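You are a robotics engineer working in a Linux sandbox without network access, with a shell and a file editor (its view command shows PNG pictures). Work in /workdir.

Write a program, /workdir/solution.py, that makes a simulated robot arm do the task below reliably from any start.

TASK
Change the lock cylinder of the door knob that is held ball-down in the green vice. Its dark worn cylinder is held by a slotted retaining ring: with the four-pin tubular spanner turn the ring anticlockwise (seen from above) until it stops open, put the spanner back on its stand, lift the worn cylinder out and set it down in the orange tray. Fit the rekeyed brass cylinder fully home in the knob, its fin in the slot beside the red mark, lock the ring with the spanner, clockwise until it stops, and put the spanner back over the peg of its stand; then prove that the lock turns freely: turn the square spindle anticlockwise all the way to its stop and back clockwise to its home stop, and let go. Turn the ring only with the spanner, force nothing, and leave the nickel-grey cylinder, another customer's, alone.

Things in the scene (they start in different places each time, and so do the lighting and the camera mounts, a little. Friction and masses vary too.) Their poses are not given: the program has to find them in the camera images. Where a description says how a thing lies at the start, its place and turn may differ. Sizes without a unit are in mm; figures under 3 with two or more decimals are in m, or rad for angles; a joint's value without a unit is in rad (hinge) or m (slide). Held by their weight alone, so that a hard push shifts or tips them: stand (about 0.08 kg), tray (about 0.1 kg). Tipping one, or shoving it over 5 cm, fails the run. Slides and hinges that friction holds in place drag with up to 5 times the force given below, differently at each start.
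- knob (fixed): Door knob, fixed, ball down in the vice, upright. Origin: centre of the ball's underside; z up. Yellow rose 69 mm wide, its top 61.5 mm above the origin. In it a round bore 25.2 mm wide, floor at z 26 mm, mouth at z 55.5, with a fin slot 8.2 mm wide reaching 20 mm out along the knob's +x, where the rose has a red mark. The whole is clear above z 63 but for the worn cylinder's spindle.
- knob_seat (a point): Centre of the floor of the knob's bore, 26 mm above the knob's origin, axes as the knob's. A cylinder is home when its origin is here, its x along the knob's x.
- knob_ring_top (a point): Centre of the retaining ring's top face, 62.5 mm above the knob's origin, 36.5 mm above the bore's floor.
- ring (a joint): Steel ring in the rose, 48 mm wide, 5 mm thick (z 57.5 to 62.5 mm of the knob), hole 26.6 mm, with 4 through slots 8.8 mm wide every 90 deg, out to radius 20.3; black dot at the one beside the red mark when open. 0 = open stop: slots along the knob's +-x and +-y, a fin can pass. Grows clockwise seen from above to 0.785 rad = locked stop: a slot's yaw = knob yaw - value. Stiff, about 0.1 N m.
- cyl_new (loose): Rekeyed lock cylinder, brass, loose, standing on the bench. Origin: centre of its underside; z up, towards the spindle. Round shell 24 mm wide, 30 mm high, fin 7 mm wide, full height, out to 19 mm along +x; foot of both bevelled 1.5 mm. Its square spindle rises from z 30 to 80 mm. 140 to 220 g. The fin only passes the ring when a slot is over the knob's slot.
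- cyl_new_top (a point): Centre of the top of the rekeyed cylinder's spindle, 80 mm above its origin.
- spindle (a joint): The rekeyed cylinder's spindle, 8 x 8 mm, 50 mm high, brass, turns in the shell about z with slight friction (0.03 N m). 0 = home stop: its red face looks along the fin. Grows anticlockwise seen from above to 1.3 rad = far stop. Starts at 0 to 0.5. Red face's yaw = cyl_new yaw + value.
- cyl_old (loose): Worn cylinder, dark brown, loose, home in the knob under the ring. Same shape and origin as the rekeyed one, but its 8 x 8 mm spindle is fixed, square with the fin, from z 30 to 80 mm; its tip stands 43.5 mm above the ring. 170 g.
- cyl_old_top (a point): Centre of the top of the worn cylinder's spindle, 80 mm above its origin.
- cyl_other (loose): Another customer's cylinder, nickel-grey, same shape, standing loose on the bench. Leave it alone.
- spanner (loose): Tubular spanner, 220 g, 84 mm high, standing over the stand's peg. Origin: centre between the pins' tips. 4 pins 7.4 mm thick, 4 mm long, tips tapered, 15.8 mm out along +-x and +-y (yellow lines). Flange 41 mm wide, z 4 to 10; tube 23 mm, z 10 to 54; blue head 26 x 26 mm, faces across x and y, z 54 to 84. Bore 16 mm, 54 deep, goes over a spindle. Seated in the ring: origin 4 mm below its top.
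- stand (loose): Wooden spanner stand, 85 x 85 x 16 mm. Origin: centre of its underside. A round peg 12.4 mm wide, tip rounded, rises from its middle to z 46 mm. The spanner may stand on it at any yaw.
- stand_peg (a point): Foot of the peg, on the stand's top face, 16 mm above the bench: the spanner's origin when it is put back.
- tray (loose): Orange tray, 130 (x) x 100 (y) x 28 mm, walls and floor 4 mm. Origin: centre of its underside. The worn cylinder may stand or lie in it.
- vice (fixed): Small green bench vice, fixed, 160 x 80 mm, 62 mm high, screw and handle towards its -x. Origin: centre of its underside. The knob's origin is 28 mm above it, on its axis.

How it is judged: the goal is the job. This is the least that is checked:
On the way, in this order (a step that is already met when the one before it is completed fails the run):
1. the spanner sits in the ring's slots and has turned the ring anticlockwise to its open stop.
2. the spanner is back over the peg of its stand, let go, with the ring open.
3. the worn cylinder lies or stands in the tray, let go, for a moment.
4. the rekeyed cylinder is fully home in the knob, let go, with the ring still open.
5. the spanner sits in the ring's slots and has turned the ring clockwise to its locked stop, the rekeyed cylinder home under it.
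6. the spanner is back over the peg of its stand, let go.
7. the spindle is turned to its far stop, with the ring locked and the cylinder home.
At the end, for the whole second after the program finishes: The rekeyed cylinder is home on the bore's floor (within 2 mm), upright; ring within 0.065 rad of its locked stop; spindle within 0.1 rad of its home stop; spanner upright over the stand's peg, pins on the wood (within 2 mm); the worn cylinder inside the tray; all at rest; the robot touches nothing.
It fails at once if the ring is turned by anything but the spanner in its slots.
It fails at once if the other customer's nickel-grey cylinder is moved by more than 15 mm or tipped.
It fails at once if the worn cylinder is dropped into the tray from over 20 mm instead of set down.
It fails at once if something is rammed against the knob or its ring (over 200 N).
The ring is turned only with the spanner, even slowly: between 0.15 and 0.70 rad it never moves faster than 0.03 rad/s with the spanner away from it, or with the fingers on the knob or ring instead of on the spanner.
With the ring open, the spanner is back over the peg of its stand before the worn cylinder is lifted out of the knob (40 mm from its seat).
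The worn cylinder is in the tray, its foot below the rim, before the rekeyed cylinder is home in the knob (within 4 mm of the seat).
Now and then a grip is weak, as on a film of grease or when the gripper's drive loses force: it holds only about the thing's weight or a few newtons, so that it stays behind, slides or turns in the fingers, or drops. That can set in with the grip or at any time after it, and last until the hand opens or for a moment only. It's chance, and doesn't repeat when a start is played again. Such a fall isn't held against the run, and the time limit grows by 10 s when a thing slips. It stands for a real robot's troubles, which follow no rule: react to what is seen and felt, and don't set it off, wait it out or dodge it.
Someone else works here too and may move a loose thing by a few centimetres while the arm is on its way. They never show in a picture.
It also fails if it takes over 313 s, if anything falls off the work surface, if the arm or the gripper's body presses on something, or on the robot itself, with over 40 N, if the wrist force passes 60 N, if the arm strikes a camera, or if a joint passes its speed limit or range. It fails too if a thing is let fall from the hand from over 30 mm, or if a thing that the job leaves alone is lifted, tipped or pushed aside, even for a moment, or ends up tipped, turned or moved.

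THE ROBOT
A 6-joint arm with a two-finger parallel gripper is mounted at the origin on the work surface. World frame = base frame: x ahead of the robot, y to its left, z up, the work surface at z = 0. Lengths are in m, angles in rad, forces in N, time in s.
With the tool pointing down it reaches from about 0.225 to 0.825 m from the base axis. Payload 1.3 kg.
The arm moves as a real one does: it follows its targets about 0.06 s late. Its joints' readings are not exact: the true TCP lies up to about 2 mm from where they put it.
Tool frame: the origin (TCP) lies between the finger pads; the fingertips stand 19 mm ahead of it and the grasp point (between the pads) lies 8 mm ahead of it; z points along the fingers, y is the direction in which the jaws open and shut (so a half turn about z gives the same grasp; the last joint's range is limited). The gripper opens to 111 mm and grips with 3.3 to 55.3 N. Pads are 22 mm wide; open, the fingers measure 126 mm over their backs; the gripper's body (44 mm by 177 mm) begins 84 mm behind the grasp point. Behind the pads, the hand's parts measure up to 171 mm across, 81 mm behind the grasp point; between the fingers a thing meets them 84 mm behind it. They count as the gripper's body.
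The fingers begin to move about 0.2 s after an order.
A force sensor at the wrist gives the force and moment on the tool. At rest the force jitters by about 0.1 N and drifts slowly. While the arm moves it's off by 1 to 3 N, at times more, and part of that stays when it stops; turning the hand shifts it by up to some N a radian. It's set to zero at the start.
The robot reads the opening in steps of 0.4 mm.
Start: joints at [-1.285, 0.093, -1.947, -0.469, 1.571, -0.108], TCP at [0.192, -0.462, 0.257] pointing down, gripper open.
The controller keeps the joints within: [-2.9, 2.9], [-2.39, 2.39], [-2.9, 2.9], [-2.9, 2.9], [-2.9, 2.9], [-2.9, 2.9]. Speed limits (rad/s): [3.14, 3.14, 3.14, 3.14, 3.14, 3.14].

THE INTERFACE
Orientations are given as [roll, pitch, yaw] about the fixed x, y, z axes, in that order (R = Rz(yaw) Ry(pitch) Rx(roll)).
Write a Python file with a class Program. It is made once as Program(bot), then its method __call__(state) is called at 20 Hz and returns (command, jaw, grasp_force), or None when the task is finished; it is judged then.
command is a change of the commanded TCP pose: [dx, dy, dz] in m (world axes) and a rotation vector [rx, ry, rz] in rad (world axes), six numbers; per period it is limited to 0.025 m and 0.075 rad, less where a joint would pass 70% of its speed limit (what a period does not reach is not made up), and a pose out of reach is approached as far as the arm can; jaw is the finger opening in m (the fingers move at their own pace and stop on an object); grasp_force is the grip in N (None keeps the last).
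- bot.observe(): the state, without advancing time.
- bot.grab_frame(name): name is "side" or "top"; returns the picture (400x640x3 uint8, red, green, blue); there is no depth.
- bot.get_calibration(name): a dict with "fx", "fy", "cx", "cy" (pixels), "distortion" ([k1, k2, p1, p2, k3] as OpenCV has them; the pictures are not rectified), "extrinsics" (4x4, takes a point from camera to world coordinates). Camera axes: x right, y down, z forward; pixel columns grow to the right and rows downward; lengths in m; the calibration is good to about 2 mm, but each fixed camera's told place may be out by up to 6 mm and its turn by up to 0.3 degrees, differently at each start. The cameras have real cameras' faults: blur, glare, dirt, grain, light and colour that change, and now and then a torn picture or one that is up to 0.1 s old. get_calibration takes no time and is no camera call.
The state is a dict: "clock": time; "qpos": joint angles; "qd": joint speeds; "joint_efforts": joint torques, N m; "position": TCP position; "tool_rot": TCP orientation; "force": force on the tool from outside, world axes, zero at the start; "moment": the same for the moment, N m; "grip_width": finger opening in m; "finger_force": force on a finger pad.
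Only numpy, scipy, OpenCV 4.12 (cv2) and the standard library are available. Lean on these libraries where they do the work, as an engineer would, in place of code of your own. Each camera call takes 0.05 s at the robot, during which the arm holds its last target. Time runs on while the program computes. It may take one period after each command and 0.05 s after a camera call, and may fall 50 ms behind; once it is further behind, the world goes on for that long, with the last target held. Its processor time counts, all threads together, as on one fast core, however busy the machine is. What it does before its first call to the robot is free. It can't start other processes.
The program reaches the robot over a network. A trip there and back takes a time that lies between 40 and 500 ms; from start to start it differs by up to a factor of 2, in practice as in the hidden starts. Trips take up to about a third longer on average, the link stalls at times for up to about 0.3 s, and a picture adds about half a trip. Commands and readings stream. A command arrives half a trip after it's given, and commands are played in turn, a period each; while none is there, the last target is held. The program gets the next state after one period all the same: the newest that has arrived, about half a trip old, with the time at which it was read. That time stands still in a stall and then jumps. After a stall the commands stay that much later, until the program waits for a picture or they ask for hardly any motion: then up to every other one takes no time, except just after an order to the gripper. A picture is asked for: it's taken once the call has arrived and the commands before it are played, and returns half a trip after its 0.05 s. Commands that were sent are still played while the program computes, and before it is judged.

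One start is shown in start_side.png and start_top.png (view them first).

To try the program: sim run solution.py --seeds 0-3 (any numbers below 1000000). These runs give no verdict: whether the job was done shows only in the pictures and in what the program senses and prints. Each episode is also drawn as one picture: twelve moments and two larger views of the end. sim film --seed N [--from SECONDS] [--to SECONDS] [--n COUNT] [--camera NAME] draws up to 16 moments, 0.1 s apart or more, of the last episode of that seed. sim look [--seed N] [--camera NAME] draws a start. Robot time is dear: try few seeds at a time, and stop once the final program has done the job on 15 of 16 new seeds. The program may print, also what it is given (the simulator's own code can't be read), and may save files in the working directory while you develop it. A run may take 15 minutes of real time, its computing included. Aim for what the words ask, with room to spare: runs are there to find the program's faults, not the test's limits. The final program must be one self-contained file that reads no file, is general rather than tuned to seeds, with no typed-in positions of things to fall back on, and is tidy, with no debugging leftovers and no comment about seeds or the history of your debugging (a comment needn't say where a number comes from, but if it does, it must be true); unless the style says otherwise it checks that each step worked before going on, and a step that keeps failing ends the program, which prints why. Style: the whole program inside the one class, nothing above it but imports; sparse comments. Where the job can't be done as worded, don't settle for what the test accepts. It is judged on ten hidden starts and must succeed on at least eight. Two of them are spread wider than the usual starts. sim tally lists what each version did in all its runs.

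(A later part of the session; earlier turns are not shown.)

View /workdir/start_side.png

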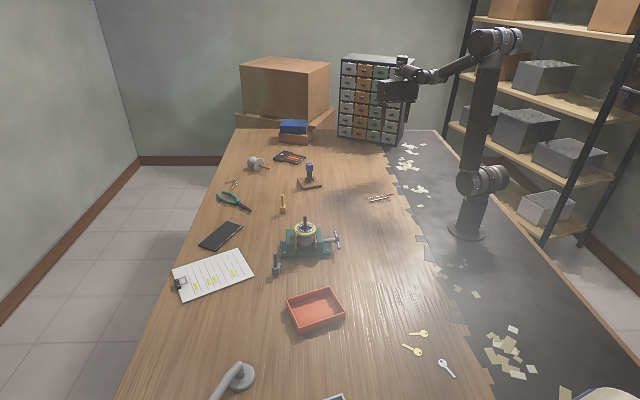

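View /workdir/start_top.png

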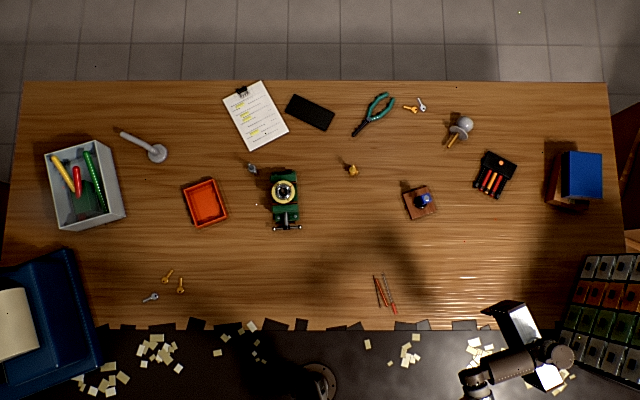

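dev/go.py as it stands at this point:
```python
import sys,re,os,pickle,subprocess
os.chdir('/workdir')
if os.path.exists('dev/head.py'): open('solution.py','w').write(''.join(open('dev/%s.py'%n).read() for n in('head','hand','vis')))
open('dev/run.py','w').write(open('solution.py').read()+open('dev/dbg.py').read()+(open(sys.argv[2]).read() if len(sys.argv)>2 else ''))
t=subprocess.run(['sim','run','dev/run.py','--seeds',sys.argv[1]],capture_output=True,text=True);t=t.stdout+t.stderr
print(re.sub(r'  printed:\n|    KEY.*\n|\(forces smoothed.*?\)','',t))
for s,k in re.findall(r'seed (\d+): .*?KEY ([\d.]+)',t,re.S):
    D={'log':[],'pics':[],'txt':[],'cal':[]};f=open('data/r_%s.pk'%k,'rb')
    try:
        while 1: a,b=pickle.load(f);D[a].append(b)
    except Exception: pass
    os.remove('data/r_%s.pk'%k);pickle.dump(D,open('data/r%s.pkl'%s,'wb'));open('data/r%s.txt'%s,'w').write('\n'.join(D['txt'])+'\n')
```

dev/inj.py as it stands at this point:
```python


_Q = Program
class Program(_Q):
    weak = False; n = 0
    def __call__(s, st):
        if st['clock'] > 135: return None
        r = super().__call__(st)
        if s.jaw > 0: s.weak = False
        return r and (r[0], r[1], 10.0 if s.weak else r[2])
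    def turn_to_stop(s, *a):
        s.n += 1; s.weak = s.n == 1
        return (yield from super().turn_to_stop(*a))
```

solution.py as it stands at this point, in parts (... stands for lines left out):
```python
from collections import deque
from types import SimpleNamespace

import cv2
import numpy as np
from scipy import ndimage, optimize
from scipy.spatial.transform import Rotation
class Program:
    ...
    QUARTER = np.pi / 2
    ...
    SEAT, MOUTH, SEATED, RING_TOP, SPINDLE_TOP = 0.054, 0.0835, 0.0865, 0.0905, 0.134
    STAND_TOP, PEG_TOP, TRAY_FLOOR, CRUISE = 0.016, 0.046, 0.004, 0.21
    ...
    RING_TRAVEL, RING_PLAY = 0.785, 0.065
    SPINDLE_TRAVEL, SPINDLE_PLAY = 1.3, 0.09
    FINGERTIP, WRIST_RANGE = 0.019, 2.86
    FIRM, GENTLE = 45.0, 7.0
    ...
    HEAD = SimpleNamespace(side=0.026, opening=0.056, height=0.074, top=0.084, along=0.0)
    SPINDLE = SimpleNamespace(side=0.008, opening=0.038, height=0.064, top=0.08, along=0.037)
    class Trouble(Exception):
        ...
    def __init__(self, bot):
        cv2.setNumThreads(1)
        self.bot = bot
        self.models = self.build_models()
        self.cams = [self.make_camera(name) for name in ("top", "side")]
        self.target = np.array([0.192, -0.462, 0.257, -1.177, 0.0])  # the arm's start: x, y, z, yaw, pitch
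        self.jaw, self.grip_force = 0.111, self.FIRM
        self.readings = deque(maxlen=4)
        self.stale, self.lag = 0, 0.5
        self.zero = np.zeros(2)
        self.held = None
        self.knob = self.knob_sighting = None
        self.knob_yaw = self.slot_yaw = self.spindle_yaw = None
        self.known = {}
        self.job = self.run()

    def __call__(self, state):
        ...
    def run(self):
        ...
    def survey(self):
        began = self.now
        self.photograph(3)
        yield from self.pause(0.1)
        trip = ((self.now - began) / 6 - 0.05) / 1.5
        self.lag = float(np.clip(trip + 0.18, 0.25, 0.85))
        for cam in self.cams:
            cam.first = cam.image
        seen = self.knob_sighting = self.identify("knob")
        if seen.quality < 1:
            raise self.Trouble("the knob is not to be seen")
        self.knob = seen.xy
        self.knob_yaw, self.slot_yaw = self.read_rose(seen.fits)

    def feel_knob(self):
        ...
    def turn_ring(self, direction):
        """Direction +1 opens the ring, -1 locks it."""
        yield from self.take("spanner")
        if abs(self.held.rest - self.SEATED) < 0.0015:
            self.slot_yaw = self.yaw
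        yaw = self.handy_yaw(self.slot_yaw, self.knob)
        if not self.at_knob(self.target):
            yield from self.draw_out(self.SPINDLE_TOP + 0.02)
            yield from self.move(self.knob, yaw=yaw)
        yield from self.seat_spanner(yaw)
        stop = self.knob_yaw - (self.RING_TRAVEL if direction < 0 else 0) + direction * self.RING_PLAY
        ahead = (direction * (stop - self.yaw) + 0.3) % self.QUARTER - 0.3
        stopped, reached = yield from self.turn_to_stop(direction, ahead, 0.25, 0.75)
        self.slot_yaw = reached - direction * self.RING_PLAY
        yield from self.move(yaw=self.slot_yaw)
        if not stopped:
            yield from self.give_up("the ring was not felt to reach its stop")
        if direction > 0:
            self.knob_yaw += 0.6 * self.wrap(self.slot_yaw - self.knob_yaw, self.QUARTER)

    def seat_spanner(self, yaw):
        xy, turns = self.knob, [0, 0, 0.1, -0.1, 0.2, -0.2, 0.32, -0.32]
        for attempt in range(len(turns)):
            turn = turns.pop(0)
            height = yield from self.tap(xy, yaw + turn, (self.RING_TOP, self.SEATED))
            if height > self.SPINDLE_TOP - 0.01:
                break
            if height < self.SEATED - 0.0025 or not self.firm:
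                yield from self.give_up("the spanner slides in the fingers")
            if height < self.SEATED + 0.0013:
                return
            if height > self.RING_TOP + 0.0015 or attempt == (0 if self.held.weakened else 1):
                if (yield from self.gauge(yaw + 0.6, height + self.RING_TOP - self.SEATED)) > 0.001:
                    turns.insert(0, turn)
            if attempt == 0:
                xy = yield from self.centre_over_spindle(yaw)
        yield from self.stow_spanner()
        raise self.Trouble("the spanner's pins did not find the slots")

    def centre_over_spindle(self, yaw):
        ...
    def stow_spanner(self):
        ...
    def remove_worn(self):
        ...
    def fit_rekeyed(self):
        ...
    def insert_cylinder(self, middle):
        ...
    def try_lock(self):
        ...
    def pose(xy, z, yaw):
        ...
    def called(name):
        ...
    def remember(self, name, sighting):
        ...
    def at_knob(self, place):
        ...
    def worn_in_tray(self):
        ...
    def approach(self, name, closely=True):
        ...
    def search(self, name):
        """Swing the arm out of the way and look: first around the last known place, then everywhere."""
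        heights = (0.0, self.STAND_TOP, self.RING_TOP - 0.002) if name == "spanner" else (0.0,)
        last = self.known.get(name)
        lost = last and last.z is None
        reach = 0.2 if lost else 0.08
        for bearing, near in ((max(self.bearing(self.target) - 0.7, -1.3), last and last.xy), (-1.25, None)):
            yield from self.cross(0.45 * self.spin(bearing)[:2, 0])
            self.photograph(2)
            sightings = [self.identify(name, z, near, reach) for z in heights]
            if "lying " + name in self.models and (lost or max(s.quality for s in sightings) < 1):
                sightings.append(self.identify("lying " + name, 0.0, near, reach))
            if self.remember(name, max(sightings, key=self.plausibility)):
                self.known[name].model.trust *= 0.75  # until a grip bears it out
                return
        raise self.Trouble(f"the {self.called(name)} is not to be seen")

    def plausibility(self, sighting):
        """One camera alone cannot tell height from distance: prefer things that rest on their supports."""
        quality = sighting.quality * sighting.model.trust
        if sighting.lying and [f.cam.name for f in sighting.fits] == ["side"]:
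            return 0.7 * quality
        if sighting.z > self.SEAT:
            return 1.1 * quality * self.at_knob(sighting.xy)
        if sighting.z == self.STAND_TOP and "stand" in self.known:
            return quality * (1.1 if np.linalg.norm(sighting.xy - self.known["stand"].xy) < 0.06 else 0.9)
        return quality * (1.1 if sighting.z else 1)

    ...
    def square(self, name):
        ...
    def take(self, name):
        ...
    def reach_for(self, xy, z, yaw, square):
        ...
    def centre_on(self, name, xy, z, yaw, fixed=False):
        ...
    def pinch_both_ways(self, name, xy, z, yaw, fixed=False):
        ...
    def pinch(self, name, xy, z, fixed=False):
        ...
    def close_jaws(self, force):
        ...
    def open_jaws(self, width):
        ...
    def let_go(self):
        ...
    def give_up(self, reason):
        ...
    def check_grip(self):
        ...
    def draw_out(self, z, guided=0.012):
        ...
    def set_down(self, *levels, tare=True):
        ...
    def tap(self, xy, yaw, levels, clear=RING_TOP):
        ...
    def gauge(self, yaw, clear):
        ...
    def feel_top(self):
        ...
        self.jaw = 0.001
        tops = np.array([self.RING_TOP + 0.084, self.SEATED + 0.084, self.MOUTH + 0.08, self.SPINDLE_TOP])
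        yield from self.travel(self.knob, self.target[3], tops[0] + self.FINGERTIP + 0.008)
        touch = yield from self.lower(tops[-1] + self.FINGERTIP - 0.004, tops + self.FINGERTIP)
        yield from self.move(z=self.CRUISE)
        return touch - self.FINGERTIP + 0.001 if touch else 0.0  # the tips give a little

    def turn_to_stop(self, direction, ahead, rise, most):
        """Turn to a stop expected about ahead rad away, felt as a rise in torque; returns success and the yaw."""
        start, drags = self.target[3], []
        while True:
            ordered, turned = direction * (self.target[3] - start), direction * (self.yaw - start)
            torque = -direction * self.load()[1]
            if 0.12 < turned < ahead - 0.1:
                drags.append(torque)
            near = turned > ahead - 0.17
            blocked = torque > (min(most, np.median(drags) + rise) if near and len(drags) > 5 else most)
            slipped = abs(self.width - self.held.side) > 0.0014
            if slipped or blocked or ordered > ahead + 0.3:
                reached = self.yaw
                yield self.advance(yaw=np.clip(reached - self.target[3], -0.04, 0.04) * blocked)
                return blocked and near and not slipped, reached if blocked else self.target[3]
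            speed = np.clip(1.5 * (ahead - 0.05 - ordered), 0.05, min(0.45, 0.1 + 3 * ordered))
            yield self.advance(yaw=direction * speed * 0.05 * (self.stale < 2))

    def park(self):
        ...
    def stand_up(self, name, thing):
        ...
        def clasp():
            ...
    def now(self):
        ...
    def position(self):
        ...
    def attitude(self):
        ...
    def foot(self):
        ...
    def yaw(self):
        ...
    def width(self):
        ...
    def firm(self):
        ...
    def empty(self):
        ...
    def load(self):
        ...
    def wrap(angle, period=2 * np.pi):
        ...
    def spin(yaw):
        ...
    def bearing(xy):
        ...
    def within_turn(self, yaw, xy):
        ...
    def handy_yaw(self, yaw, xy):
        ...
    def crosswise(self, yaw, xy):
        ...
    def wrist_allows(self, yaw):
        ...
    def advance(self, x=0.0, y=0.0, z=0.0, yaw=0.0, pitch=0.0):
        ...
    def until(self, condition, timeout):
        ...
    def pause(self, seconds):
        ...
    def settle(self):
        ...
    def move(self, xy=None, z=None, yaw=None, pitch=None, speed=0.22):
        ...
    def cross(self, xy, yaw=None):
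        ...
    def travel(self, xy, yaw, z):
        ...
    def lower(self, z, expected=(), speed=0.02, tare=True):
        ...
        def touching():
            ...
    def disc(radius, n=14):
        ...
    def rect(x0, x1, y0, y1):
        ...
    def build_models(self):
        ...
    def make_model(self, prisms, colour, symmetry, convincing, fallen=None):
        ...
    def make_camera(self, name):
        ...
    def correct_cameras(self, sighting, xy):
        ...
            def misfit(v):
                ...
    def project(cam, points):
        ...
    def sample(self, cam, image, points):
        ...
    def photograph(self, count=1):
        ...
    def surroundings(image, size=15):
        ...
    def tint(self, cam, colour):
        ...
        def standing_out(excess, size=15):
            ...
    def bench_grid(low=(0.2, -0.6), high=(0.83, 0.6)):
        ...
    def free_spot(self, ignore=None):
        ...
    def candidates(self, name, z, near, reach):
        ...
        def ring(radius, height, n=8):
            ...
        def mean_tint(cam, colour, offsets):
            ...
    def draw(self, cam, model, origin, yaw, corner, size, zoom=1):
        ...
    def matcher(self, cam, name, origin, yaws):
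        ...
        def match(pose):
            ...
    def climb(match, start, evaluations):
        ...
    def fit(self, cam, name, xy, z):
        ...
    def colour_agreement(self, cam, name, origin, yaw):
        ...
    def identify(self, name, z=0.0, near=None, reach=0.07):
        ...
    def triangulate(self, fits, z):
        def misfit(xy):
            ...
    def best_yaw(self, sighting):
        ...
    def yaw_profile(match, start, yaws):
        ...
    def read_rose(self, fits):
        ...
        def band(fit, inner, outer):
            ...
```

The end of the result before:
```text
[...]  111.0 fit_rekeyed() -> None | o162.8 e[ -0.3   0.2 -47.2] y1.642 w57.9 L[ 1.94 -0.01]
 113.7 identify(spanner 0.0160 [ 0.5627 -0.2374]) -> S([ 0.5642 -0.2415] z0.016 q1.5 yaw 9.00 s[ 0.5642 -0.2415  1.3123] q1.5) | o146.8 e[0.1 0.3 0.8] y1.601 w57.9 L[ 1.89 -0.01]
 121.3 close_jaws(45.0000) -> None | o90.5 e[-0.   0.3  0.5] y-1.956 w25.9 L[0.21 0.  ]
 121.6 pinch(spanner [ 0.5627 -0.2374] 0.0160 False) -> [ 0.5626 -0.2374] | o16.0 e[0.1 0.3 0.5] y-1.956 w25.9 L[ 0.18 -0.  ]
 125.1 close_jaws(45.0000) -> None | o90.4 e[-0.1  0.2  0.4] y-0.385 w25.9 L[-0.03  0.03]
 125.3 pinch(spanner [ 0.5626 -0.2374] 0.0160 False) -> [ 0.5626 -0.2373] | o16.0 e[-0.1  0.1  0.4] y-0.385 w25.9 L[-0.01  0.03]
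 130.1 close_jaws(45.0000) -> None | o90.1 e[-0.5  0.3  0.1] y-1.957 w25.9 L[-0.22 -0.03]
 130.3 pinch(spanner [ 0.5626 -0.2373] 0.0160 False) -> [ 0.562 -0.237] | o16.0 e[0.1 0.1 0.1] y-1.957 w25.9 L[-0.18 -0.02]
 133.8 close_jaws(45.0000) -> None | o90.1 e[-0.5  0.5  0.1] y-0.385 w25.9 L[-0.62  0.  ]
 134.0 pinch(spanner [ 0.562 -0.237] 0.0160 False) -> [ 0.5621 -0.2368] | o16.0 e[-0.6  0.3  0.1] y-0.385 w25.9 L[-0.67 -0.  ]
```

```bash
cd /workdir && sed -i 's/10.0 if s.weak/4.0 if s.weak/; s/> 135/> 115/' dev/inj.py && python3 dev/go.py 106 dev/inj.py; awk '$1>44' data/r106.txt | cut -c1-200; ls pics/*106*
```

```text
seed 106: ran (116.61 s, 2.58 s of it while the program computed)
  peaks : {'wrist_N': 12.52, 'joint_speed': 0.49}
    51 s, open the ring: the ring was not felt to reach its stop
seed 106 drawn, picture: /workdir/pics/film_56_106.png
1 run

  49.8 turn_to_stop(1 0.6462 0.2500 0.7500) -> (np.False_, np.float64(1.325933379880399)) | o86.0 e[-0.1  0.6 -0.6] y1.299 w27.4 L[ 8.29 -0.18]
  51.3 turn_ring(1) -> TROUBLE the ring was not felt to reach its stop | o167.7 e[ -0.9   0.5 -42.3] y1.261 w78.0 L[ 1.44 -0.  ]
  55.8 feel_top() -> 0.1704 | o188.4 e[  0.4   0.1 -21.6] y1.260 w1.2 L[10.63 -0.02]
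  60.0 close_jaws(45.0000) -> None | o160.7 e[-0.2  0.7  0.3] y1.262 w26.6 L[-0.17  0.01]
  61.6 close_jaws(45.0000) -> None | o160.7 e[0.1 0.7 0.3] y1.286 w27.0 L[0.42 0.  ]
  63.3 close_jaws(45.0000) -> None | o159.9 e[-0.5  0.2 -0.5] y1.242 w26.2 L[-1.13 -0.03]
  63.5 pinch(spanner [0.5727 0.0117] 0.0864 False) -> [0.5717 0.012 ] | o86.4 e[ 0.1 -0.  -0.5] y1.242 w26.2 L[-1.08 -0.04]
  67.1 close_jaws(45.0000) -> None | o162.0 e[ 0.1 -0.4  1.6] y-0.324 w26.6 L[0.02 0.02]
  68.7 close_jaws(45.0000) -> None | o160.9 e[-0.1  0.4  0.4] y-0.300 w26.6 L[0.07 0.01]
  70.3 close_jaws(45.0000) -> None | o160.9 e[-0.2  0.2  0.4] y-0.326 w26.2 L[0.19 0.02]
  70.6 pinch(spanner [0.5717 0.012 ] 0.0864 False) -> [0.5717 0.012 ] | o86.4 e[-0.2  0.1  0.4] y-0.326 w26.2 L[0.22 0.02]
  74.8 set_down(0.0905 0.0865) -> 0.0865 | o86.5 e[ 0.4  0.7 -0.1] y-0.327 w26.2 L[ 9.78 -0.1 ]
  77.2 turn_to_stop(1 -0.0268 0.2500 0.7500) -> (True, np.float64(-0.2462314066440714)) | o86.5 e[ 0.2  0.7 -0.1] y-0.244 w26.6 L[11.94 -0.8 ]
  77.4 turn_ring(1) -> None | o86.5 e[ 0.2  0.7 -0.1] y-0.236 w26.6 L[11.89 -0.92]
  79.1 draw_out(0.1540) -> None | o154.4 e[-0.7  0.2  0.4] y-0.311 w26.2 L[-0.15  0.  ]
  81.9 identify(stand 0.0000 [ 0.5626 -0.2375]) -> S([ 0.5612 -0.2387] z0.000 q0.5 yaw 9.00 s[ 0.5612 -0.2387  0.2103] q0.5) | o73.7 e[0.3 1.1 0.7] y-0.310 w26.2 L[0.59 0.  ]
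  84.3 identify(stand 0.0000 [ 0.5626 -0.2375] 0.0800) -> S([ 0.5622 -0.2361] z0.000 q1.7 yaw 9.00 t[ 0.5625 -0.2359  0.1918] q1.5 s[ 0.5611 -0.24    0.1896] q0.9) | o156.9 e[24.1 10.   2.9] y-0.318 w
  84.3 best_yaw() -> 0.1745 | o156.9 e[24.1 10.   2.9] y-0.318 w26.2 L[ 0.54 -0.02]
  84.3 search(stand) -> None | o156.9 e[24.1 10.   2.9] y-0.318 w26.2 L[ 0.54 -0.02]
  93.7 set_down(0.0160) -> 0.0157 | o15.7 e[ 0.9 -0.2 -0.1] y-0.311 w26.2 L[ 8.96 -0.01]
  96.4 identify(spanner 0.0160 [ 0.5626 -0.2375]) -> S([ 0.5641 -0.2409] z0.016 q1.6 yaw 9.00 s[ 0.5641 -0.2417  1.3095] q1.5 t[ 0.564  -0.2402  1.3055] q0.6) | o211.2 e[-0.3  0.1  1.2] y-0.312 w60.2 
  96.4 stow_spanner() -> None | o211.2 e[-0.3  0.1  1.2] y-0.312 w60.2 L[ 2.61 -0.01]
 102.2 close_jaws(45.0000) -> None | o118.3 e[-0.3  0.4  0.3] y-0.419 w7.7 L[ 0.12 -0.  ]
 102.5 pinch(worn [0.5729 0.0109] 0.0540) -> [0.573  0.0112] | o54.0 e[-0.4  0.1  0.3] y-0.419 w7.7 L[ 0.24 -0.02]
 105.3 draw_out(0.1255) -> None | o126.4 e[-0.3  0.4  0.9] y-0.419 w7.7 L[-1.39 -0.02]
 107.7 identify(tray 0.0000 [0.5887 0.1777]) -> S([0.5883 0.1798] z0.000 q1.4 yaw 9.00 s[0.5883 0.1798 2.6922] q1.4) | o73.5 e[-0.   0.1  0.5] y-0.419 w7.7 L[-1.38 -0.01]
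 112.5 set_down(0.0040) -> 0.0038 | o3.8 e[ 1.3  0.8 -0. ] y-0.418 w7.7 L[ 8.36 -0.01]
 114.0 remove_worn() -> None | o151.3 e[ -1.7  -0.3 -58.7] y-0.418 w41.7 L[ 1.05 -0.01]
pics/film_49_106.png
pics/film_54_106.png
pics/film_55_106.png
pics/film_56_106.png
```

View /workdir/pics/film_49_106.png

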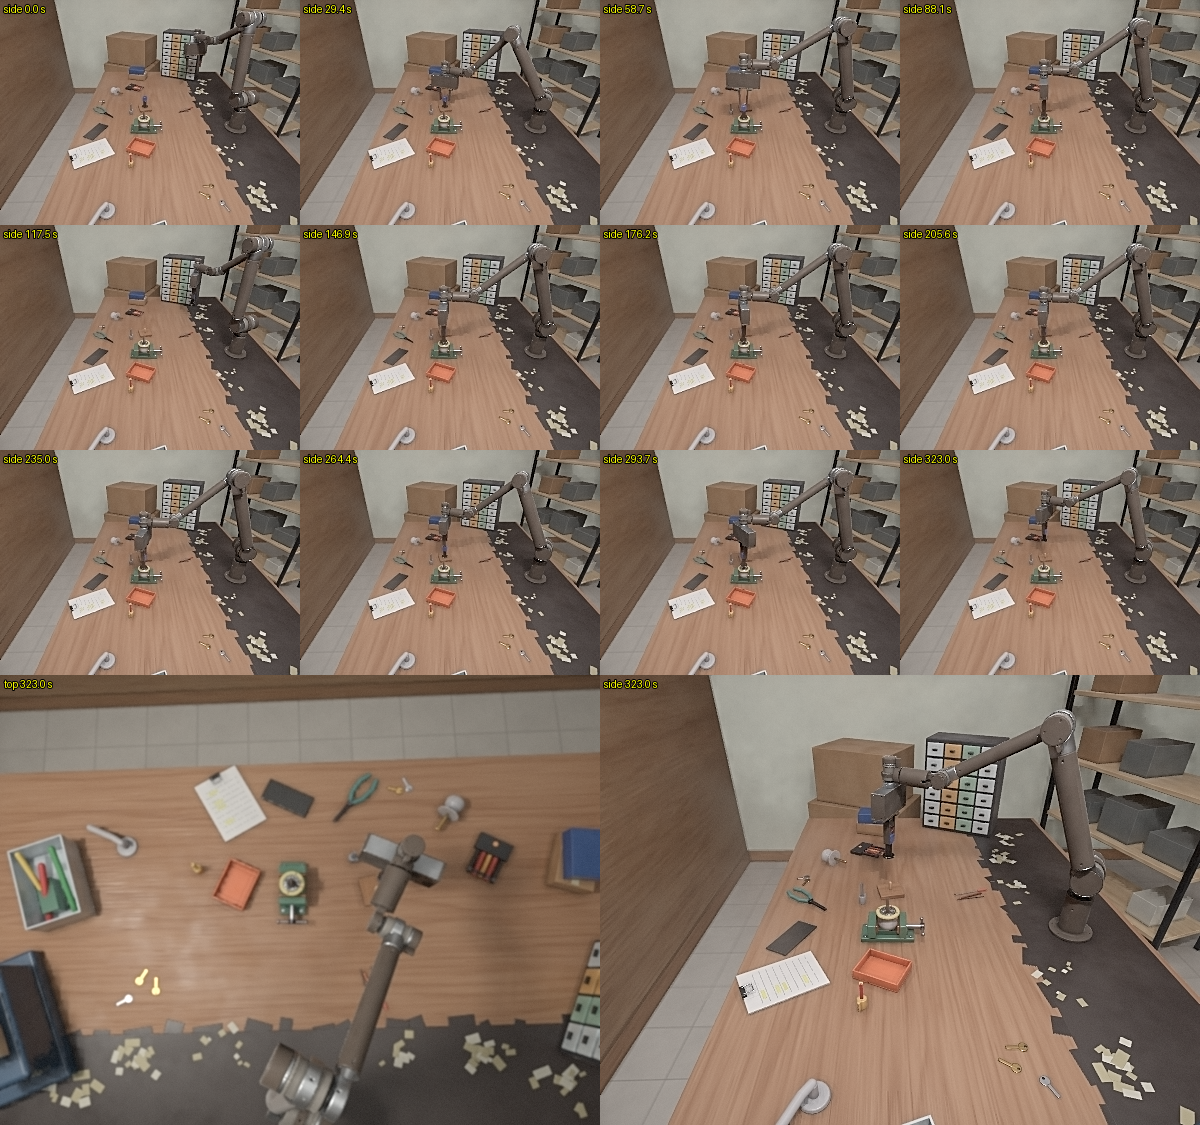

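```bash
cd /workdir && python3 -c "
import cv2,numpy as np,pickle
a=cv2.imread('pics/film_49_106.png')
def z(x,y,w,h,s): return cv2.resize(a[y:y+h,x:x+w],None,fx=s,fy=s,interpolation=cv2.INTER_CUBIC)
r1=np.hstack([z(c*300+115,r*225+55,50,85,6) for r,c in[(0,2),(0,3),(1,1),(1,2),(1,3),(2,0)]])
D=pickle.load(open('data/r106.pkl','rb'));print([round(p[0]) for p in D['pics']])
t=[cv2.resize(cv2.resize(p[1][0][...,::-1],(720,450))[163:253,308:398],(450,450),interpolation=cv2.INTER_CUBIC) for p in (D['pics'][0],D['pics'][3])]
r2=np.hstack([z(248,838,90,90,5),z(845,870,90,90,5)]+t)
cv2.imwrite('pics/z.png',np.vstack([r1,r2]))"
```

View /workdir/pics/z.png

```text
[0, 23, 81, 84, 95, 107]
```

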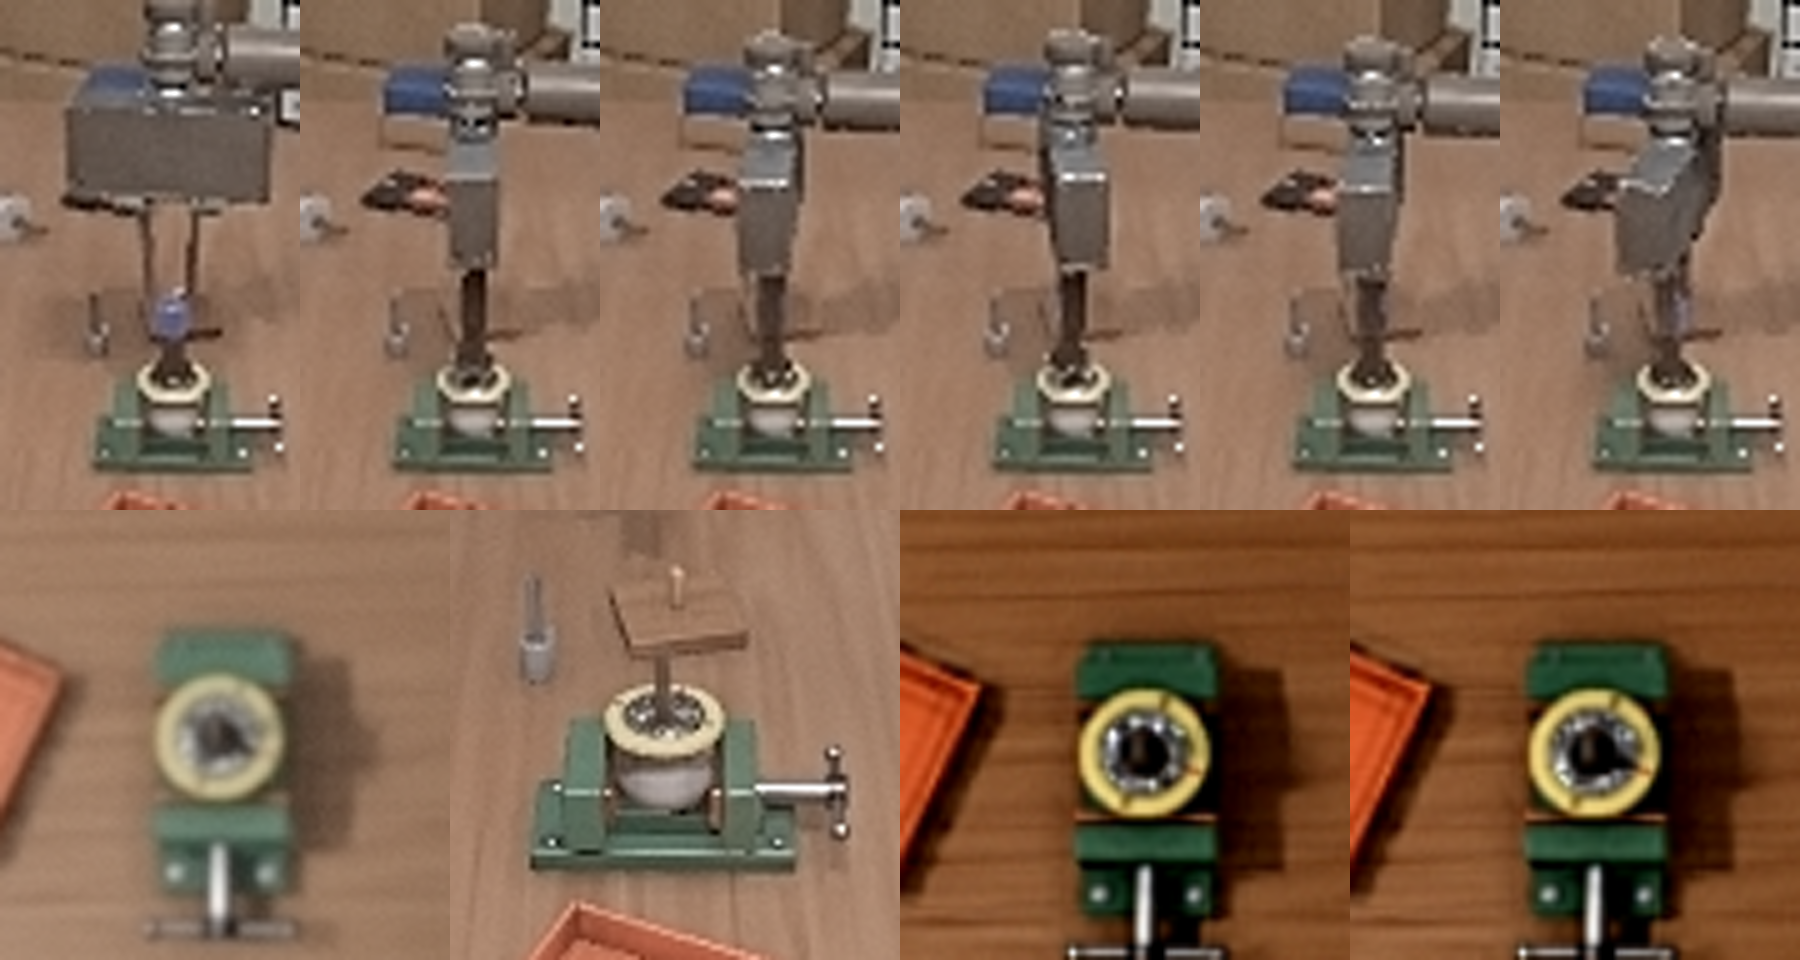

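```bash
cd /workdir && cat > dev/tv10.py <<'E'
import sys,re,glob,pickle,numpy as np
sys.path.insert(0,'/workdir')
from solution import Program
np.set_printoptions(precision=2,suppress=True,linewidth=200)
for fn in sorted(glob.glob('data/r[0-9]*.txt')):
    T=open(fn).read();D=pickle.load(open(fn[:-3]+'pkl','rb'))
    turns=[(float(a),int(b),float(c),float(d)) for a,b,c,d in re.findall(r'([\d.]+) turn_to_stop\((-?1) ([\d.]+) 0.2500.*?float64\((-?[\d.]+)',T)]
    if not turns: continue
    t=np.array([l[1]['clock'] for l in D['log']]);m=np.array([l[1]['moment'][2] for l in D['log']]);y=np.array([l[1]['tool_rot'][2] for l in D['log']]);z=np.array([l[2][2] for l in D['log']])
    m=np.convolve(m,np.ones(3)/3,'same')
    print(fn)
    for te,d,ah,r in turns:
        i=np.searchsorted(t,te);j=i-1
        while z[j]<z[i-2]+0.012: j-=1
        k=np.arange(j,i);turned=d*(y[k]-y[j]);q=-d*(m[k]-m[j])
        print('   drag',d,np.array([q[(turned>a)&(turned<a+.05)].min(initial=9) for a in np.arange(0.02,ah-.1,.05)]))
    cal=D['cal'][0] if isinstance(D['cal'],list) else D['cal']
    class B:
        def get_calibration(s,n): return cal[n]
        def grab_frame(s,n): return s.p[n=='side']
    b=B();p=Program(b);out=[]
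    for tp,ims in D['pics']:
        past=[u for u in turns if u[0]<tp]
        b.p=ims;p.target[:4]=D['log'][min(np.searchsorted(t,tp),len(t)-1)][2];p.photograph()
        s=p.identify('knob')
        if tp<1: k0=s.xy
        if not past: continue
        if s.quality<1 or np.linalg.norm(s.xy-k0)>.008: out.append('--');continue
        true=past[-1][3]-past[-1][1]*0.065
        out.append('%d%s:%.2f'%(tp,''.join(f.cam.name[0] for f in s.fits),p.wrap(p.read_rose(s.fits)[1]-true,np.pi/2)))
    print('   look',' '.join(out))
E
python3 dev/tv10.py
```

```text
data/r0.txt
   drag 1 [0.2  0.49 0.48 0.47 0.47 0.47 0.48 0.48 0.47 0.47 0.47 0.46 0.46]
   drag -1 [-0.    0.22  0.43  0.43  0.43  0.43  0.42  0.42  0.42  0.42  0.41  0.41  0.43  0.42  0.42  0.42]
   look 122ts:0.03 131ts:0.03 145ts:0.02 156ts:0.04 183ts:-0.02 216ts:0.08 225ts:0.08
data/r1.txt
   drag 1 [0.22 0.24 0.24 0.23 0.23 0.22 0.22 0.23 0.22 0.22 0.21 0.21]
   drag -1 [0.04 0.14 0.23 0.22 0.22 0.22 0.21 0.21 0.22 0.22 0.21 0.21 0.21 0.2  0.2 ]
   look 54ts:0.01 61st:-0.01 73ts:0.03 81ts:0.04 109ts:0.06 140t:0.01 148t:0.00
data/r10.txt
   drag 1 [0.06 0.13 0.13 0.13 0.14 0.14 0.13 0.13 0.12 0.12 0.12 0.12]
   drag -1 [0.01 0.09 0.13 0.13 0.13 0.13 0.13 0.13 0.13 0.12 0.11 0.12 0.12 0.12 0.1 ]
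   look 69ts:0.01 78ts:-0.01 91ts:-0.01 101ts:-0.01 148ts:0.03 181ts:0.01 190ts:-0.00
data/r106.txt
   drag 1 [0.08 0.13 0.13 0.13 0.13 0.12 0.12 0.13 0.13 0.13 0.12]
   look 80ts:-0.11 84ts:-0.10 95ts:-0.09 106t:-0.08
data/r11.txt
   drag 1 [0.16 0.47 0.47 0.48 0.47 0.48 9.   0.48 0.48 0.48 0.47 0.48 0.47 0.46]
   drag -1 [0.04 0.15 0.38 0.47 0.46 0.46 0.46 0.46 0.46 0.46 0.46 0.46 0.45 0.45 0.45]
   look 54st:-0.03 62st:-0.05 75ts:-0.04 -- 117st:-0.05 151st:0.10 -- 166ts:0.06
data/r12.txt
   drag 1 [-0.07  0.11  0.24  0.24  0.24  0.24  0.24  0.22  0.22  0.22  0.23]
   drag -1 [0.05 0.2  0.2  0.21 0.2  0.21 0.21 0.21 0.21 0.19 9.   0.2  0.2  0.19 0.2 ]
   look 84ts:-0.03 88ts:-0.03 100ts:-0.03 113ts:-0.01 123ts:-0.01 127ts:-0.01 131ts:-0.00 172ts:-0.03 205ts:0.05 214ts:0.04
data/r13.txt
   drag 1 [0.4  0.42 0.41 0.39 0.39 0.4  0.41 0.4  0.4  0.39 0.39 0.38 0.38]
   drag -1 [-0.    0.14  0.39  0.39  0.39  0.38  0.38  0.39  0.38  0.39  0.37  0.37  0.37  0.36  0.36]
   look 54ts:-0.01 62ts:0.00 77ts:-0.01 81ts:-0.01 86ts:-0.02 -- 141ts:-0.01 174ts:0.05 182ts:0.02
data/r14.txt
   drag 1 [0.16 0.34 0.37 0.36 0.37 0.37 0.37 0.38 0.38 0.36 0.37 0.37 0.36 0.35]
   drag -1 [-0.01  0.22  0.33  0.35  0.34  0.33  0.34  0.34  0.34  0.34  0.33  0.33  0.33  0.33  0.32]
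   look 48ts:0.01 51st:-0.02 61st:-0.02 72ts:-0.01 80ts:-0.03 106ts:-0.05 135st:0.06 137ts:0.06 148st:0.05
data/r15.txt
   drag 1 [0.25 0.47 0.48 0.47 0.47 0.47 0.45 0.45 0.45]
   drag -1 [0.04 0.17 0.46 0.46 0.46 0.46 0.46 0.45 0.45 0.46 0.46 0.46 0.45 0.45 0.45]
   look 53t:-0.00 62t:-0.00 74ts:-0.03 84ts:-0.06 87ts:-0.03 120ts:0.00 151t:0.04 160t:0.04
data/r2.txt
   drag 1 [0.2  0.21 0.21 0.21 0.2  0.2  0.21 0.22 0.21 0.21 0.21 0.21 0.2  0.2  0.2 ]
   drag -1 [0.09 0.19 0.2  0.2  0.21 0.2  0.18 0.19 0.19 0.18 0.18 0.18 0.18 0.17 0.18]
   look 54ts:-0.01 63ts:-0.02 75t:-0.01 78st:-0.18 82t:-0.02 92t:0.00 117ts:-0.03 147ts:0.03 150ts:0.03 161ts:0.02
data/r3.txt
   drag 1 [0.09 0.1  0.11 0.12 0.11 0.11 0.12 0.12 0.12 0.11 0.1  0.11 0.1 ]
   drag -1 [0.03 0.08 0.09 0.09 0.1  0.09 0.1  0.09 0.1  0.1  0.09 0.09 0.09 0.09]
   look 53t:0.02 62t:0.02 75ts:-0.02 78ts:-0.02 82ts:-0.02 92ts:-0.02 131t:-0.01 165t:0.10 174t:0.10
data/r4.txt
   drag 1 [0.05 0.21 0.32 0.32 0.32 0.32 0.31 0.31 0.32 0.3  0.3  0.3 ]
   drag -1 [0.03 0.23 0.31 0.31 0.31 0.3  0.31 0.3  0.3  0.3  0.3  0.3  0.3  0.3  0.29]
   look 51ts:-0.04 59ts:-0.04 71ts:0.00 82t:0.02 108ts:-0.05 138ts:0.05 147ts:0.05
data/r5.txt
   drag 1 [0.11 0.37 0.44 0.44 0.43 0.43 0.43 0.42 0.43 0.42 0.42 0.4  0.38]
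   drag -1 [0.02 0.16 0.39 0.41 0.4  0.4  0.4  0.41 0.41 0.4  0.39 0.4  0.39 0.38]
   look 53ts:-0.03 62ts:-0.02 74ts:-0.03 85ts:-0.05 132ts:-0.02 162ts:-0.06 171ts:-0.07
data/r6.txt
   drag 1 [0.21 0.26 0.26 0.26 0.26 0.27 0.27 0.27 0.28 0.27 0.28 0.27 0.28 0.27]
   drag -1 [0.04 0.18 0.26 0.25 0.26 0.27 0.27 0.27 0.27 0.27 0.26 0.27 0.27 0.26 0.25]
   look 49ts:0.02 57ts:0.03 68ts:0.02 77ts:0.03 103ts:0.04 144ts:0.01 148ts:0.02 174ts:0.01 206ts:0.02 214ts:0.04
data/r7.txt
   drag 1 [0.33 0.34 0.35 0.34 0.33 0.34 0.33 0.33 0.32]
   drag -1 [0.   0.17 0.32 0.32 0.33 0.33 0.33 0.31 0.31 0.32 0.31 0.31 0.31 0.3  0.3 ]
   look 53ts:-0.03 62ts:-0.03 75ts:-0.02 79ts:-0.03 119ts:-0.02 123ts:-0.03 140ts:-0.02 149ts:-0.02 176ts:-0.05 209ts:0.01 218ts:0.00
data/r8.txt
   drag 1 [0.18 0.36 0.36 0.36 0.35 9.   0.34 0.34 0.35 0.33]
   drag -1 [0.07 0.25 0.31 0.32 0.32 0.32 0.33 0.33 0.34 0.33 0.33 0.32 0.33 0.32 0.32]
   look 54t:-0.01 63t:-0.01 75ts:-0.02 78ts:0.00 82ts:-0.02 91ts:-0.00 122t:-0.02 152t:0.04 160t:0.04
data/r9.txt
   drag 1 [-0.01  0.29  0.29  0.29  0.28  0.28  0.29  0.29  0.29  0.29  0.28  0.29  0.29  0.29]
   drag -1 [0.05 0.22 0.27 0.27 0.27 0.27 0.27 0.27 0.26 0.27 0.26 0.27 0.26 0.26 0.26]
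   look 57st:-0.00 66st:-0.01 78t:-0.07 81ts:-0.05 86ts:-0.03 97ts:-0.05 129ts:-0.04 184ts:0.03 193ts:0.04
```

```bash
cd /workdir && cp solution.py dev/v12.py && python3 - <<'E'
s=open('solution.py').read()
def rep(a,b):
    global s
    assert s.count(a)==1,a
    s=s.replace(a,b)
rep("from collections import deque","from collections import defaultdict, deque")
rep("""        self.known = {}
""","""        self.known = {}
        self.drags = defaultdict(list)
""")
rep("""        seen = self.knob_sighting = self.identify("knob")
        if seen.quality < 1:
            raise self.Trouble("the knob is not to be seen")
        self.knob = seen.xy
        self.knob_yaw, self.slot_yaw = self.read_rose(seen.fits)
""","""        seen = self.knob_sighting = self.see_knob()
        self.knob = seen.xy
        self.knob_yaw, self.slot_yaw = self.read_rose(seen.fits)

    def see_knob(self):
        seen = self.identify("knob")
        if seen.quality < 1:
            raise self.Trouble("the knob is not to be seen")
        return seen
""")
rep("""        yaw = self.handy_yaw(self.slot_yaw, self.knob)
        if not self.at_knob(self.target):
            yield from self.draw_out(self.SPINDLE_TOP + 0.02)
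            yield from self.move(self.knob, yaw=yaw)
        yield from self.seat_spanner(yaw)
""","""        if self.slot_yaw is None or not self.at_knob(self.target):
            yield from self.draw_out(self.SPINDLE_TOP + 0.02)
            if self.slot_yaw is None:
                yield from self.look_from_aside(self.bearing(self.knob) - 0.7)
                self.slot_yaw = self.read_rose(self.see_knob().fits)[1]
            yield from self.move(self.knob, yaw=self.handy_yaw(self.slot_yaw, self.knob))
        yield from self.seat_spanner(self.handy_yaw(self.slot_yaw, self.knob))
""")
rep("""        stopped, reached = yield from self.turn_to_stop(direction, ahead, 0.25, 0.75)
        self.slot_yaw = reached - direction * self.RING_PLAY
        yield from self.move(yaw=self.slot_yaw)
        if not stopped:
""","""        stopped, reached = yield from self.turn_to_stop(direction, ahead, 0.25, 0.75, least=0.045)
        self.slot_yaw = reached - direction * self.RING_PLAY
        yield from self.move(yaw=self.slot_yaw)
        if not stopped:
            self.slot_yaw = None
""")
rep("""                if (yield from self.gauge(yaw + 0.6, height + self.RING_TOP - self.SEATED)) > 0.001:
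                    turns.insert(0, turn)
""","""                slid = yield from self.gauge(yaw + self.QUARTER / 2, height + self.RING_TOP - self.SEATED)
                if slid < min(height - self.RING_TOP, 0) - 0.003:  # not slid at all: this touch found the slots
                    self.held.hang -= slid
                    return
                if slid > 0.001:
                    turns.insert(0, turn)
""")
rep("""        yield from self.stow_spanner()
        raise self.Trouble("the spanner's pins""","""        self.slot_yaw = None
        yield from self.stow_spanner()
        raise self.Trouble("the spanner's pins""")
rep("""        for bearing, near in ((max(self.bearing(self.target) - 0.7, -1.3), last and last.xy), (-1.25, None)):
            yield from self.cross(0.45 * self.spin(bearing)[:2, 0])
            self.photograph(2)
""","""        for bearing, near in ((self.bearing(self.target) - 0.7, last and last.xy), (-1.25, None)):
            yield from self.look_from_aside(bearing)
""")
rep("""    def plausibility(self, sighting):""","""    def look_from_aside(self, bearing):
        yield from self.cross(0.45 * self.spin(max(bearing, -1.3))[:2, 0])
        self.photograph(2)

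    def plausibility(self, sighting):""")
rep("""    def turn_to_stop(self, direction, ahead, rise, most):""","""    def turn_to_stop(self, direction, ahead, rise, most, least=-np.inf):""")
rep("""        start, drags = self.target[3], []
""","""        start, drags, driven = self.target[3], self.drags[self.held.name, direction], 0.1
""")
rep("""            if 0.12 < turned < ahead - 0.1:
                drags.append(torque)
""","""            if torque > least:
                driven = max(driven, turned)
                if 0.12 < turned < ahead - 0.1:
                    drags.append(torque)
""")
rep("""            slipped = abs(self.width - self.held.side) > 0.0014
""","""            slipped = abs(self.width - self.held.side) > 0.0014 or turned > driven + 0.15
""")
open('solution.py','w').write(s)
E
cat > dev/inj.py <<'E'


_Q = Program
class Program(_Q):
    done = ()
    def turn_to_stop(s, d, *a, **k):
        want = 1 if int(s.key[-1]) % 2 else -1
        g = super().turn_to_stop(d, *a, **k)
        if s.held.name != 'spanner' or d != want or s.done: return (yield from g)
        s.done = True; i = 0
        try:
            while True:
                c = next(g); i += 1
                if 24 <= i < 29: c = c + s.advance(z=0.001)
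                yield c
        except StopIteration as e: return e.value
E
python3 dev/go.py 106,3,0 dev/inj.py; for n in 106 3 0; do echo == $n; grep -E "turn_to_stop|TROUBLE|gauge|feel_top|set_down\(0.0905 0.0865|identify\(knob|centre_over" data/r$n.txt | cut -c1-190; done
```

```text
seed 106: ran (216.46 s, 2.42 s of it while the program computed)
  peaks : {'wrist_N': 12.51, 'joint_speed': 0.53}
    135 s, lock the ring: the ring was not felt to reach its stop
    159 s, lock the ring: the spanner slides in the fingers
    Cylinder changed and lock proved after 215 s.
seed 3: ran (237.32 s, 2.62 s of it while the program computed)
  peaks : {'wrist_N': 14.47, 'joint_speed': 0.46}; upsets: ['tray was moved 25 mm at 117.5 s']
    52 s, open the ring: the ring was not felt to reach its stop
    Cylinder changed and lock proved after 236 s.
seed 0: ran (191.07 s, 2.5 s of it while the program computed)
  peaks : {'wrist_N': 11.91, 'joint_speed': 0.52}
    Cylinder changed and lock proved after 189 s.
seed 0 drawn, picture: /workdir/pics/film_59_0.png
seed 3 drawn, picture: /workdir/pics/film_59_3.png
seed 106 drawn, picture: /workdir/pics/film_59_106.png
3 run

== 106
   2.7 identify(knob) -> S([0.5726 0.0076] z0.000 q2.8 yaw 9.00 t[0.5714 0.0068 0.2434] q2.1 s[0.5745 0.0111 0.0018] q1.8) | o246.9 e[ -1.1   4.3 -10.1] y-1.178 w111.2 L[-0.47  0.  ]
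  43.4 set_down(0.0905 0.0865) -> 0.0866 | o86.6 e[-0.   0.6 -0.1] y0.570 w25.9 L[10.19  0.1 ]
  49.4 turn_to_stop(1 0.6467 0.2500 0.7500) -> (True, np.float64(1.276378227714345)) | o86.5 e[-0.1 -0.1 -0.2] y1.278 w26.2 L[10.38 -0.42]
 129.7 set_down(0.0905 0.0865) -> 0.0865 | o86.5 e[-0.5  1.  -2.1] y-0.361 w25.9 L[ 9.55 -0.12]
 133.5 turn_to_stop(-1 0.8725 0.2500 0.7500) -> (np.False_, np.float64(-1.191065616844964)) | o94.2 e[-0.2  0.1  0.5] y-1.178 w25.9 L[-0.  0.]
 135.0 turn_ring(-1) -> TROUBLE the ring was not felt to reach its stop | o176.9 e[ -2.    0.2 -33.1] y-1.127 w76.0 L[1.33 0.  ]
 139.3 feel_top() -> 0.1704 | o188.4 e[  1.1   0.5 -21.6] y-1.126 w1.2 L[10.66 -0.01]
 157.4 set_down(0.0905 0.0865) -> -inf | o83.9 e[-0.2  0.5  0.4] y0.558 w25.9 L[3.77 0.03]
 158.8 turn_ring(-1) -> TROUBLE the spanner slides in the fingers | o178.8 e[ -0.5   0.7 -31.2] y0.558 w76.0 L[ 2.08 -0.06]
 163.2 feel_top() -> 0.1704 | o188.4 e[  0.8   1.  -21.6] y0.558 w1.2 L[10.53 -0.02]
 177.2 set_down(0.0905 0.0865) -> 0.0863 | o86.3 e[ 0.6  0.8 -0. ] y0.562 w25.9 L[9.24 0.04]
 182.4 turn_to_stop(-1 0.2243 0.2500 0.7500) -> (True, np.float64(0.25750052165571213)) | o86.4 e[0.2 1.5 0. ] y0.254 w26.2 L[11.03  0.39]
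 205.2 turn_to_stop(1 0.9206 0.1000 0.2800) -> (True, np.float64(0.9630851827525319)) | o54.0 e[-0.6  0.3  0.3] y0.965 w7.7 L[ 4.17 -0.2 ]
 212.5 turn_to_stop(-1 1.4800 0.1000 0.2800) -> (True, np.float64(-0.5587672708480518)) | o54.0 e[-0.   0.1  0.4] y-0.563 w7.7 L[-1.26  0.19]
== 3
   2.7 identify(knob) -> S([ 0.5753 -0.0362] z0.000 q2.5 yaw 9.00 t[ 0.5757 -0.0363  0.0512] q1.9 s[ 0.5745 -0.0357 -0.066 ] q1.6) | o246.9 e[ -1.    4.3 -10.1] y-1.178 w111.2 L[-1.29  0.  ]
  45.2 set_down(0.0905 0.0865) -> 0.0866 | o86.6 e[-0.1  0.2 -0.1] y0.366 w25.9 L[10.59 -0.11]
  50.0 turn_to_stop(1 0.7821 0.2500 0.7500) -> (np.False_, np.float64(1.1707858722730244)) | o92.5 e[-0.2  0.2  0.8] y1.152 w25.9 L[-0.28 -0.01]
  51.6 turn_ring(1) -> TROUBLE the ring was not felt to reach its stop | o172.5 e[ -0.2   0.3 -37.5] y1.106 w76.0 L[ 1.6  -0.01]
  56.0 feel_top() -> 0.1704 | o188.4 e[  0.8   0.6 -21.6] y1.110 w1.2 L[11.25 -0.02]
  70.8 set_down(0.0905 0.0865) -> 0.0954 | o95.4 e[ 1.7 -0.5 -0.1] y-0.546 w25.9 L[11.3   0.01]
  74.8 gauge(0.2308 0.0994) -> 0.0053 | o90.5 e[ 2.   0.2 -0.1] y0.231 w25.9 L[11.49  0.01]
  82.0 centre_over_spindle(-0.5546) -> [ 0.5754 -0.0318] | o101.9 e[-0.3  1.   0.4] y-0.554 w25.9 L[-0.05  0.01]
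  85.6 set_down(0.0905 0.0865) -> 0.0866 | o86.6 e[ 0.  -0.3 -2.4] y-0.556 w25.9 L[ 8.55 -0.11]
  88.8 turn_to_stop(1 0.1333 0.2500 0.7500) -> (True, np.float64(-0.41251862420986035)) | o87.0 e[-0.5 -0.6 -2.1] y-0.411 w25.9 L[-1.23 -0.42]
 192.4 set_down(0.0905 0.0865) -> 0.0866 | o86.6 e[ 0.1  0.7 -0.1] y-0.478 w25.9 L[10.95 -0.11]
 198.6 turn_to_stop(-1 0.8536 0.2500 0.7500) -> (True, np.float64(-1.3611143758826065)) | o86.6 e[-0.3  1.1 -0.1] y-1.363 w25.9 L[13.19  0.39]
 225.3 turn_to_stop(1 1.2218 0.1000 0.2800) -> (True, np.float64(0.9776044347777046)) | o54.0 e[-0.8  0.7  0.2] y0.978 w7.7 L[ 4.01 -0.24]
 233.1 turn_to_stop(-1 1.4800 0.1000 0.2800) -> (True, np.float64(-0.5609073051177687)) | o54.0 e[-0.1 -0.2  0.3] y-0.563 w7.7 L[-0.74  0.23]
== 0
   3.6 identify(knob) -> S([ 0.6433 -0.077 ] z0.000 q2.4 yaw 9.00 t[ 0.6452 -0.0782 -0.0398] q1.9 s[ 0.6394 -0.0688 -0.0739] q1.4) | o247.0 e[ -1.    4.3 -10. ] y-1.178 w111.2 L[-0.64  0.01]
  49.5 set_down(0.0905 0.0865) -> 0.0863 | o86.3 e[ 0.4 -0.2 -0.1] y0.261 w25.9 L[ 9.11 -0.02]
  55.9 turn_to_stop(1 0.7295 0.2500 0.7500) -> (True, np.float64(1.0419003885156493)) | o86.3 e[-0.  -1.  -0.2] y1.044 w25.9 L[10.69 -0.74]
 146.2 set_down(0.0905 0.0865) -> 0.0863 | o86.3 e[ 0.4  0.5 -0. ] y-0.595 w25.9 L[ 8.79 -0.08]
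 152.6 turn_to_stop(-1 0.8700 0.2500 0.7500) -> (True, np.float64(-1.507324967994226)) | o86.5 e[-0.   1.3 -4.8] y-1.509 w25.9 L[-1.45  0.77]
 179.2 turn_to_stop(1 0.9207 0.1000 0.2800) -> (True, np.float64(0.8199427199175988)) | o54.1 e[ 0.1 -0.5  0.4] y0.822 w7.7 L[-2.98 -0.14]
 186.4 turn_to_stop(-1 1.4800 0.1000 0.2800) -> (True, np.float64(-0.6939657813647736)) | o54.0 e[-0.4  0.6  0.3] y-0.696 w7.7 L[1.43 0.18]
```

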